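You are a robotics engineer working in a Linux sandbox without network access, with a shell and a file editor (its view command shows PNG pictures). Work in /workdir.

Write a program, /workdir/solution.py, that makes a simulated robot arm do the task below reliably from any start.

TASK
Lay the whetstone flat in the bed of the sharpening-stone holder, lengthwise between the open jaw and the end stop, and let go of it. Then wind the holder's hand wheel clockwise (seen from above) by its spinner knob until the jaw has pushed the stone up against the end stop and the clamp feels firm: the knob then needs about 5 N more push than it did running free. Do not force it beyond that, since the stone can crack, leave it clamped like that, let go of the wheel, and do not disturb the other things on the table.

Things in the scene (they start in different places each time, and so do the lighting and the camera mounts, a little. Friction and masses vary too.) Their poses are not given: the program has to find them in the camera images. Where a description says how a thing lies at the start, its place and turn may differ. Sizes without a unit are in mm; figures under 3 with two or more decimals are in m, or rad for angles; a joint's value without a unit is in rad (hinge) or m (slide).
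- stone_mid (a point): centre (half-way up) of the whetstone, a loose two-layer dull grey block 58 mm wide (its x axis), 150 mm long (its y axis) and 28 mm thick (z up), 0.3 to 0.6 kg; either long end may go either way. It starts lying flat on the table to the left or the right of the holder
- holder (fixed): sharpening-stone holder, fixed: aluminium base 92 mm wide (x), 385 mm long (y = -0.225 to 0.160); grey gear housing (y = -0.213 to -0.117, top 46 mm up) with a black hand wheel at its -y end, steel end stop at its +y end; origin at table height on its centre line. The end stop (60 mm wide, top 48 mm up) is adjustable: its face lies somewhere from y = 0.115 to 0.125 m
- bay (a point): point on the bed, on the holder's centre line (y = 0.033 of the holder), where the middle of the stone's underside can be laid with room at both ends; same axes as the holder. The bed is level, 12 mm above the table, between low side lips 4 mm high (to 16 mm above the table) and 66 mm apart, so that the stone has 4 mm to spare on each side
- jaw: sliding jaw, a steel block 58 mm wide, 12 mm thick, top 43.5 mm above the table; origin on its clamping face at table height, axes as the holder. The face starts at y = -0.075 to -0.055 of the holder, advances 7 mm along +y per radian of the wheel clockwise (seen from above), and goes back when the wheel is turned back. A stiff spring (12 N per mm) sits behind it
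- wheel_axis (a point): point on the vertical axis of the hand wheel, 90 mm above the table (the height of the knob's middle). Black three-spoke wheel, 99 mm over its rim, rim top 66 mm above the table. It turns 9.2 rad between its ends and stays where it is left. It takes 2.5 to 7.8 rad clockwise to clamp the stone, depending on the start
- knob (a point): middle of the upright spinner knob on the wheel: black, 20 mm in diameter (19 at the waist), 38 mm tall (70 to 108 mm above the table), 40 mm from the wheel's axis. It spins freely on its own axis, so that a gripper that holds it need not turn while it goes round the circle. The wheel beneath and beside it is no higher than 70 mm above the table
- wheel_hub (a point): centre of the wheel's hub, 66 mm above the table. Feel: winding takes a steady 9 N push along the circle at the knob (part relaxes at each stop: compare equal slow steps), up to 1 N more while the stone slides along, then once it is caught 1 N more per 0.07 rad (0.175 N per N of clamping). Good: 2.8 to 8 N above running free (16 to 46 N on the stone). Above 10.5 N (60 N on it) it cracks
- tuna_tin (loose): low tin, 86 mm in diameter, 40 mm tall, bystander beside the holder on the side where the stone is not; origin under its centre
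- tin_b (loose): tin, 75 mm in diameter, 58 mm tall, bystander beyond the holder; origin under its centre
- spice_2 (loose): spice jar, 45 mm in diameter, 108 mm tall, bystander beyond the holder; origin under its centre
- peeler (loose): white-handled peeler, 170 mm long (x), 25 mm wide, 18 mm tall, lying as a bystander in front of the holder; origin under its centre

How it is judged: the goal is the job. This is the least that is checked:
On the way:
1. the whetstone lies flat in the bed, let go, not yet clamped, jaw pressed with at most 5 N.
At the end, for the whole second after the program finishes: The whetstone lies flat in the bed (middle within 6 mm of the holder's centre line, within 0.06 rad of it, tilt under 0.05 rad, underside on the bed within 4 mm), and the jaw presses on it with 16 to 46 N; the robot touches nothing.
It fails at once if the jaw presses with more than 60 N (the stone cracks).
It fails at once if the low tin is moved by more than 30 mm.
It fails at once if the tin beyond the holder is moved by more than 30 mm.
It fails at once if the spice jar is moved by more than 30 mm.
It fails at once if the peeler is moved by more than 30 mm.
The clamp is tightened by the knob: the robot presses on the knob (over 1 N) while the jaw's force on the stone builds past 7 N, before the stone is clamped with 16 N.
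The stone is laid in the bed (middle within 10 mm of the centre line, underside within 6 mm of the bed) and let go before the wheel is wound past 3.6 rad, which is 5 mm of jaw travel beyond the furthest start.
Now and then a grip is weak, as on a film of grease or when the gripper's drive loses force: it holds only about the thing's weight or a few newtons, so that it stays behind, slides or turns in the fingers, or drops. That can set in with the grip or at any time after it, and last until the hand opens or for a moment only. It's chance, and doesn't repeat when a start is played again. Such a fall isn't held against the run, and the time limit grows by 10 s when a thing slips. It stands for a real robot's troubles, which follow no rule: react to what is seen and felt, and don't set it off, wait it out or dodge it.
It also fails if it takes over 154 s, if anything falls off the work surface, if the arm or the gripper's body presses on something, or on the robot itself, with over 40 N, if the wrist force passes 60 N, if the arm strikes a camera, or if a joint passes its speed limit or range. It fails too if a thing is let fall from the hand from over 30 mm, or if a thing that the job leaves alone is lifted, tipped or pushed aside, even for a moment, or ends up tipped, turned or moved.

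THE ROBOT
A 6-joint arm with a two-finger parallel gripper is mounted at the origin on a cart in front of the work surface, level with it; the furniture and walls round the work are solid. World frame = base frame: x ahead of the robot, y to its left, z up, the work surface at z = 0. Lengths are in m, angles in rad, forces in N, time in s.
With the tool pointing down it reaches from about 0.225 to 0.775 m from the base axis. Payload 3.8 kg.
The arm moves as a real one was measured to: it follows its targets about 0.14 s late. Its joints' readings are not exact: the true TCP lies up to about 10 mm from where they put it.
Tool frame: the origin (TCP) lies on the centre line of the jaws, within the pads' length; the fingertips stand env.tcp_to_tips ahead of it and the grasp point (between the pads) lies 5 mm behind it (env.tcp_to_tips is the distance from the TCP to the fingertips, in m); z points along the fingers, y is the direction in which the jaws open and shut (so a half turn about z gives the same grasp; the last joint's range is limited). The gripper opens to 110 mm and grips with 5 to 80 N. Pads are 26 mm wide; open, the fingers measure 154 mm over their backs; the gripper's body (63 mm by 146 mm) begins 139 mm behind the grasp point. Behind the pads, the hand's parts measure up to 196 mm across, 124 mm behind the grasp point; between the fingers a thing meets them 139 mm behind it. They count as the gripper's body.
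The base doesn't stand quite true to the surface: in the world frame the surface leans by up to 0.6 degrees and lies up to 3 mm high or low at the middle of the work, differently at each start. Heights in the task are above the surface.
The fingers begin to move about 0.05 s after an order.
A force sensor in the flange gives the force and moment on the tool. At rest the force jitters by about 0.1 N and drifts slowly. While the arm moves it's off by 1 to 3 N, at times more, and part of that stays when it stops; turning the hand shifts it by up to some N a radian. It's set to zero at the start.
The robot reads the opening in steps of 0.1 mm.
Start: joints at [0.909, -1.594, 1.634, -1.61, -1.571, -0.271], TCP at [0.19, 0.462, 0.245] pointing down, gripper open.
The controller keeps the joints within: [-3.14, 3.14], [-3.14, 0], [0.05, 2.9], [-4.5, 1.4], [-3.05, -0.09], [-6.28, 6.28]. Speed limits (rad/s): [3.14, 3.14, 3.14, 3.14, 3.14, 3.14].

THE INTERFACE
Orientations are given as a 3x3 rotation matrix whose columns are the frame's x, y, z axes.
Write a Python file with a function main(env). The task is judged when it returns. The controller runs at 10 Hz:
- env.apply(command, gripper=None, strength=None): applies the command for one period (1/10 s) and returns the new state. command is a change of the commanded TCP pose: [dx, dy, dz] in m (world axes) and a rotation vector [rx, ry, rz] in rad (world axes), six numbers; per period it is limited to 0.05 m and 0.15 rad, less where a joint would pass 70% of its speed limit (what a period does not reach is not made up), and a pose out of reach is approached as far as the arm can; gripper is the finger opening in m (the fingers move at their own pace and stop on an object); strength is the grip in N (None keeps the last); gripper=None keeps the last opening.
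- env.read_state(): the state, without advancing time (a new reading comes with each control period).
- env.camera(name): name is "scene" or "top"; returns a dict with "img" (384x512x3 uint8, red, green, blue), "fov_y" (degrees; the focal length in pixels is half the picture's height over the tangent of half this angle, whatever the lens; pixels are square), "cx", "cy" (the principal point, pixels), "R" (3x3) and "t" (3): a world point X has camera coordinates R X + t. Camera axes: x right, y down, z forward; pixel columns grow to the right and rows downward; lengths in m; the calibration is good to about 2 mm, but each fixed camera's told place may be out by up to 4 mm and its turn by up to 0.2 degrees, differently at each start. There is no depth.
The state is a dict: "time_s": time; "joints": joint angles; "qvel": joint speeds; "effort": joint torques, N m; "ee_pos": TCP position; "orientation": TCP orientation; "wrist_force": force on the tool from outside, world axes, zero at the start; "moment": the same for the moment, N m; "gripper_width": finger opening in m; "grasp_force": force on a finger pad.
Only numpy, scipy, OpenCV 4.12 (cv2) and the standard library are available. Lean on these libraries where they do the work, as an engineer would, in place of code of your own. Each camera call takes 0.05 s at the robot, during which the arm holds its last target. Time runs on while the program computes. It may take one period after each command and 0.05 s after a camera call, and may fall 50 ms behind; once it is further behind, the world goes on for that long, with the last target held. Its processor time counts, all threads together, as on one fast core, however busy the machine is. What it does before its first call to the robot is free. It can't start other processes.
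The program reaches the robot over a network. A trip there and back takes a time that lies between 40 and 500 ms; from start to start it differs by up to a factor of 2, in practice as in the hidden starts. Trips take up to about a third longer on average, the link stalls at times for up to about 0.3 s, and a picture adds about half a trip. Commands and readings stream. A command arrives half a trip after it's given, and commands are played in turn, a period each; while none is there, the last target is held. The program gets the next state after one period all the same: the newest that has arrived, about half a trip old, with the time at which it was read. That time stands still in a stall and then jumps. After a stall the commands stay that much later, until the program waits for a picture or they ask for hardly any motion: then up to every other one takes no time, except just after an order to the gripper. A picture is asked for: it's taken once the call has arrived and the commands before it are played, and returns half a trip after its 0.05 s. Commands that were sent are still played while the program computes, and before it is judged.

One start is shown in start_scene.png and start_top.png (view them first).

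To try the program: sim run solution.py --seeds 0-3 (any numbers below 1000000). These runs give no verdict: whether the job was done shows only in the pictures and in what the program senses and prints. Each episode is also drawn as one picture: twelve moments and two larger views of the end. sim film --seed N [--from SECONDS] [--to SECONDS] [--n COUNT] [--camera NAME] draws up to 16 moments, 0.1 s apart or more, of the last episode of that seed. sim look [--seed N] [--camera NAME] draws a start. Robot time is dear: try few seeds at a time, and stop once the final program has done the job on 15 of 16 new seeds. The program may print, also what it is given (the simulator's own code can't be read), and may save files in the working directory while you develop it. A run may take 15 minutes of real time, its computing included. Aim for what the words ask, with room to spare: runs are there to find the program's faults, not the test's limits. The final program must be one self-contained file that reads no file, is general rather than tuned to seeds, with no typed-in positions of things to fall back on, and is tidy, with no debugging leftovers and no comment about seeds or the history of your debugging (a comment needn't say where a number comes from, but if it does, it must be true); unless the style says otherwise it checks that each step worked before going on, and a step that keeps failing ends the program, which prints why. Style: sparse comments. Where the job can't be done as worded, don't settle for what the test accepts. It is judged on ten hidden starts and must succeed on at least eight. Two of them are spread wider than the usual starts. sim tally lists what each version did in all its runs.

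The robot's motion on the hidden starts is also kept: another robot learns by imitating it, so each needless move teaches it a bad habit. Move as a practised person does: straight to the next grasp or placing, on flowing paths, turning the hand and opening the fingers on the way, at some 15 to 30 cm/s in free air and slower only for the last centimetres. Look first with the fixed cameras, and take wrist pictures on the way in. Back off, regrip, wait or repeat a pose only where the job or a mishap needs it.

View /workdir/start_scene.png

View /workdir/start_top.png

```bash
cd /workdir; ls -la; sim --help; sim run --help; sim look --help; sim film --help; nproc; python3 -c "import cv2,scipy,numpy;print(cv2.__version__,scipy.__version__,numpy.__version__)"; pip list 2>/dev/null
```

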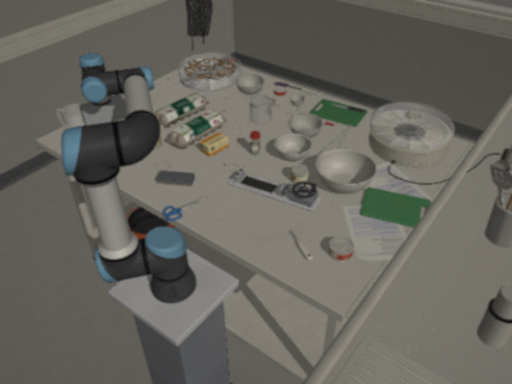

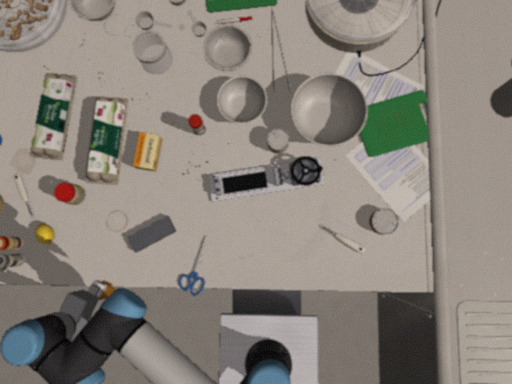

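```text
total 608
drwxr-xr-x  3 agent agent   4096 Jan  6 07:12 .
drwxr-xr-x 23 root  root    4096 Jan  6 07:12 ..
drwxr-xr-x  2 agent agent   4096 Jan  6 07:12 pics
-rw-r--r--  1 agent agent 270805 Jan  1  1970 start_scene.png
-rw-r--r--  1 agent agent 334884 Jan  1  1970 start_top.png
usage: sim [-h] {run,look,film,tally} ...

positional arguments:
  {run,look,film,tally}

options:
  -h, --help            show this help message and exit
usage: sim run [-h] [--seeds SEEDS] [--film] program

positional arguments:
  program

options:
  -h, --help     show this help message and exit
  --seeds SEEDS
  --film
usage: sim look [-h] [--seed SEED] [--camera CAMERA]

options:
  -h, --help       show this help message and exit
  --seed SEED
  --camera CAMERA
usage: sim film [-h] [--seed SEED] [--from START] [--to STOP] [--n N]
                [--camera CAMERA]

options:
  -h, --help       show this help message and exit
  --seed SEED
  --from START
  --to STOP
  --n N
  --camera CAMERA
4
4.12.0 1.16.1 2.3.5
```

```bash
cd /workdir; mkdir -p data; cat > grab.py <<'E'
import numpy as np, pickle, os, time
def main(env):
    s=env.read_state()
    d={'state':s,'tips':env.tcp_to_tips}
    for n in ('top','scene'):
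        d[n]=env.camera(n)
    d['top2']=env.camera('top')
    k=len([f for f in os.listdir('/workdir/data') if f.startswith('g')])
    pickle.dump(d,open('/workdir/data/g%d_%d.pk'%(k,os.getpid()),'wb'))
    print(k,os.getpid(),env.tcp_to_tips,[a for a in dir(env) if a[0]!='_'])
    print(s)
    for n in ('top','scene'): print({k:v for k,v in d[n].items() if k!='img'})
    print(env.read_state()['time_s'])
E
time sim run grab.py --seeds 0-1; ls pics data; sim look --seed 3; sim tally
```

```text
seed 0: ran (3.19 s)
  peaks (forces smoothed over 0.04 s; joint_speed as a share of its limit): {'wrist_N': 0.04, 'joint_speed': 0.0}
  printed:
    0 879 0.014 ['PlanningError', 'apply', 'camera', 'read_state', 'tcp_to_tips']
    {'time_s': 0.0, 'joints': array([ 0.908676, -1.59432 ,  1.633848, -1.610292, -1.5708  , -0.271368]), 'qvel': array([ 7.94131281e-04, -4.05408369e-04, -1.60735254e-03, -4.36106274e-04,
           -1.31360857e-03, -8.57135702e-05]), 'effort': array([-1.28621264e-02, -2.39033788e+01, -2.44925301e+01, -2.76074127e+00,
           -2.55710751e-02,  3.06089537e-03]), 'ee_pos': array([0.19045277, 0.46228279, 0.24508824]), 'orientation': array([[-3.80884141e-01, -9.24622772e-01, -1.69771851e-05],
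           [-9.24622772e-01,  3.80884141e-01, -2.77540860e-05],
           [ 3.21284005e-05,  5.12640071e-06, -9.99999999e-01]]), 'wrist_force': array([0., 0., 0.]), 'moment': array([-4.64449485e-05, -6.53495264e-04,  3.95306081e-04]), 'grasp_force': 0.0, 'gripper_width': 0.11052300000000001}
    {'fov_y': 49.9579457189964, 'cx': 254.85102336837187, 'cy': 188.5932887700309, 'R': array([[ 0.00407206, -0.99998573, -0.00345736],
           [-0.9925885 , -0.00362197, -0.12146996],
           [ 0.12145571,  0.00392637, -0.99258909]]), 't': array([0.04750486, 0.56532728, 1.32955408])}
    {'fov_y': 43.57138694894904, 'cx': 261.1274991419898, 'cy': 184.4368104786348, 'R': array([[ 0.57758282, -0.81578368, -0.02991795],
           [-0.51745754, -0.33752727, -0.78632884],
           [ 0.6313761 ,  0.46965129, -0.61708336]]), 't': array([-0.28942318,  0.34645147,  1.59760605])}
    1.7083
seed 1: ran (3.96 s)
  peaks (forces smoothed over 0.04 s; joint_speed as a share of its limit): {'wrist_N': 0.03, 'joint_speed': 0.0}
  printed:
    1 878 0.014 ['PlanningError', 'apply', 'camera', 'read_state', 'tcp_to_tips']
    {'time_s': 0.0, 'joints': array([ 0.908712, -1.594284,  1.633812, -1.610328, -1.570788, -0.271284]), 'qvel': array([-0.00038245,  0.00032195, -0.00091228, -0.00068484,  0.0018378 ,
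            0.0012925 ]), 'effort': array([-2.36651650e-01, -2.34944763e+01, -2.45245874e+01, -2.78564203e+00,
           -2.40220364e-02,  7.23147158e-03]), 'ee_pos': array([0.19044967, 0.46231342, 0.2450922 ]), 'orientation': array([[-3.80928523e-01, -9.24604489e-01, -4.30930053e-06],
           [-9.24604489e-01,  3.80928523e-01,  8.01610117e-06],
           [-5.77018764e-06,  7.03796019e-06, -1.00000000e+00]]), 'wrist_force': array([0., 0., 0.]), 'moment': array([0.00757438, 0.0050493 , 0.00285411]), 'grasp_force': 0.0, 'gripper_width': 0.11052300000000001}
    {'fov_y': 49.9579457189964, 'cx': 254.85102336837187, 'cy': 188.5932887700309, 'R': array([[-0.01925119, -0.99979164,  0.0067871 ],
           [-0.99586954,  0.01857233, -0.08887587],
           [ 0.0887313 , -0.00847004, -0.99601959]]), 't': array([0.03991982, 0.53344792, 1.34210659])}
    {'fov_y': 43.57138694894904, 'cx': 261.1274991419898, 'cy': 184.4368104786348, 'R': array([[ 0.58936805, -0.80782825, -0.00766928],
           [-0.50527452, -0.3611931 , -0.78373286],
           [ 0.63035146,  0.4657822 , -0.62105071]]), 't': array([-0.29685679,  0.36606083,  1.58107604])}
    2.4083
2 run
data:
g0_879.pk
g1_878.pk

pics:
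picture: /workdir/pics/look_1.png
version 1, grab.py: 2 runs, on seeds 0-1; peak wrist force 0 N, highest fall 0 mm, largest shift of a thing to be left alone 0 mm
The program as it stands hasn't run.

real	0m28.533s
user	0m0.065s
sys	0m0.012s
```

View /workdir/pics/look_1.png

```bash
cd /workdir; cat > grab.py <<'E'
import numpy as np, pickle, os, time
def main(env):
    d={'state':env.read_state()}
    for n in ('top','scene'):
        d[n]=env.camera(n)
    k=len([f for f in os.listdir('/workdir/data') if f.startswith('g')])
    pickle.dump(d,open('/workdir/data/g%d_%d.pk'%(k,os.getpid()),'wb'))
    print(k,os.getpid())
E
time sim run grab.py --seeds 2-11; ls data; python3 -c "import matplotlib"
```

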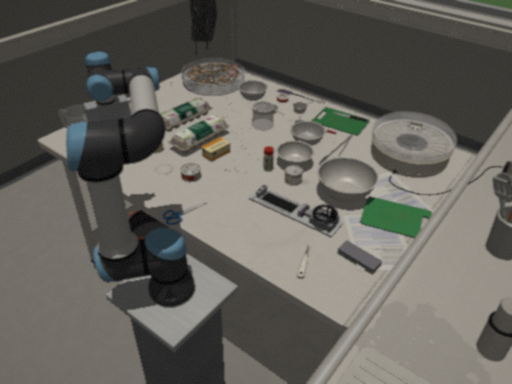

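```text
seed 2: ran (2.69 s, 0.17 s of it while the program computed)
  peaks (forces smoothed over 0.04 s; joint_speed as a share of its limit): {'wrist_N': 0.03, 'joint_speed': 0.0}
  printed:
    3 940
seed 3: ran (2.71 s)
  peaks (forces smoothed over 0.04 s; joint_speed as a share of its limit): {'wrist_N': 0.03, 'joint_speed': 0.0}
  printed:
    2 938
seed 4: ran (3.03 s)
  peaks (forces smoothed over 0.04 s; joint_speed as a share of its limit): {'wrist_N': 0.03, 'joint_speed': 0.0}
  printed:
    5 934
seed 5: ran (3.13 s, 0.15 s of it while the program computed)
  peaks (forces smoothed over 0.04 s; joint_speed as a share of its limit): {'wrist_N': 0.02, 'joint_speed': 0.0}
  printed:
    4 936
seed 6: ran (2.93 s, 0.09 s of it while the program computed)
  peaks (forces smoothed over 0.04 s; joint_speed as a share of its limit): {'wrist_N': 0.03, 'joint_speed': 0.0}
  printed:
    6 969
seed 7: ran (3.22 s)
  peaks (forces smoothed over 0.04 s; joint_speed as a share of its limit): {'wrist_N': 0.04, 'joint_speed': 0.0}
  printed:
    7 972
seed 8: ran (3.14 s)
  peaks (forces smoothed over 0.04 s; joint_speed as a share of its limit): {'wrist_N': 0.05, 'joint_speed': 0.0}
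  printed:
    8 975
seed 9: ran (2.84 s)
  peaks (forces smoothed over 0.04 s; joint_speed as a share of its limit): {'wrist_N': 0.02, 'joint_speed': 0.0}
  printed:
    9 983
seed 10: ran (2.8 s)
  peaks (forces smoothed over 0.04 s; joint_speed as a share of its limit): {'wrist_N': 0.04, 'joint_speed': 0.0}
  printed:
    10 996
seed 11: ran (2.68 s)
  peaks (forces smoothed over 0.04 s; joint_speed as a share of its limit): {'wrist_N': 0.04, 'joint_speed': 0.0}
  printed:
    11 1004
10 run
g0_879.pk
g10_996.pk
g11_1004.pk
g1_878.pk
g2_938.pk
g3_940.pk
g4_936.pk
g5_934.pk
g6_969.pk
g7_972.pk
g8_975.pk
g9_983.pk

real	0m50.062s
user	0m0.057s
sys	0m0.004s
Traceback (most recent call last):
  File "<string>", line 1, in <module>
    import matplotlib
ModuleNotFoundError: No module named 'matplotlib'
```

```bash
cd /workdir/data; mv g2_938.pk s3.pk; mv g3_940.pk s2.pk; mv g5_934.pk s4.pk; mv g4_936.pk s5.pk; for k in 0 1 6 7 8 9 10 11; do mv g${k}_*.pk s$k.pk; done; cd ..
cat > v1.py <<'E'
import pickle,cv2,numpy as np
D=[pickle.load(open(f'data/s{i}.pk','rb')) for i in range(12)]
for n,sl in (('top',np.s_[110:300,80:450]),('scene',np.s_[120:310,110:450])):
    ims=[cv2.resize(d[n]['img'][sl][...,::-1],None,fx=1.7,fy=1.7,interpolation=cv2.INTER_CUBIC) for d in D]
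    cv2.imwrite(f'pics/m_{n}.png',np.vstack([np.hstack(ims[i:i+3]) for i in range(0,12,3)]))
a=cv2.resize(D[0]['top']['img'][130:240,190:350,::-1],None,fx=8,fy=8,interpolation=cv2.INTER_CUBIC)
b=cv2.resize(D[0]['scene']['img'][150:260,200:360,::-1],None,fx=8,fy=8,interpolation=cv2.INTER_CUBIC)
cv2.imwrite('pics/z.png',np.vstack([a,b]))
for d in D:
    for n in ('top','scene'):
        c=d[n];print(n,(-c['R'].T@c['t']).round(3),round(c['fov_y'],2),round(c['cx'],1),end=' ')
    print()
E
python3 v1.py
```

View /workdir/pics/m_top.png

View /workdir/pics/m_scene.png

View /workdir/pics/z.png

```text
top [0.399 0.044 1.389] 49.96 254.9 scene [-0.662 -0.869  1.25 ] 43.57 261.1 
top [0.413 0.041 1.384] 49.96 254.9 scene [-0.637 -0.844  1.267] 43.57 261.1 
top [0.384 0.024 1.409] 49.96 254.9 scene [-0.669 -0.873  1.253] 43.57 261.1 
top [0.388 0.029 1.401] 49.96 254.9 scene [-0.67  -0.857  1.249] 43.57 261.1 
top [0.411 0.042 1.384] 49.96 254.9 scene [-0.643 -0.84   1.288] 43.57 261.1 
top [0.377 0.028 1.409] 49.96 254.9 scene [-0.656 -0.847  1.246] 43.57 261.1 
top [0.396 0.018 1.413] 49.96 254.9 scene [-0.636 -0.839  1.287] 43.57 261.1 
top [0.397 0.039 1.38 ] 49.96 254.9 scene [-0.682 -0.868  1.238] 43.57 261.1 
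top [0.381 0.048 1.4  ] 49.96 254.9 scene [-0.674 -0.843  1.278] 43.57 261.1 
top [0.383 0.039 1.406] 49.96 254.9 scene [-0.656 -0.827  1.264] 43.57 261.1 
top [0.399 0.032 1.415] 49.96 254.9 scene [-0.667 -0.848  1.258] 43.57 261.1 
top [0.374 0.043 1.377] 49.96 254.9 scene [-0.68  -0.835  1.27 ] 43.57 261.1
```

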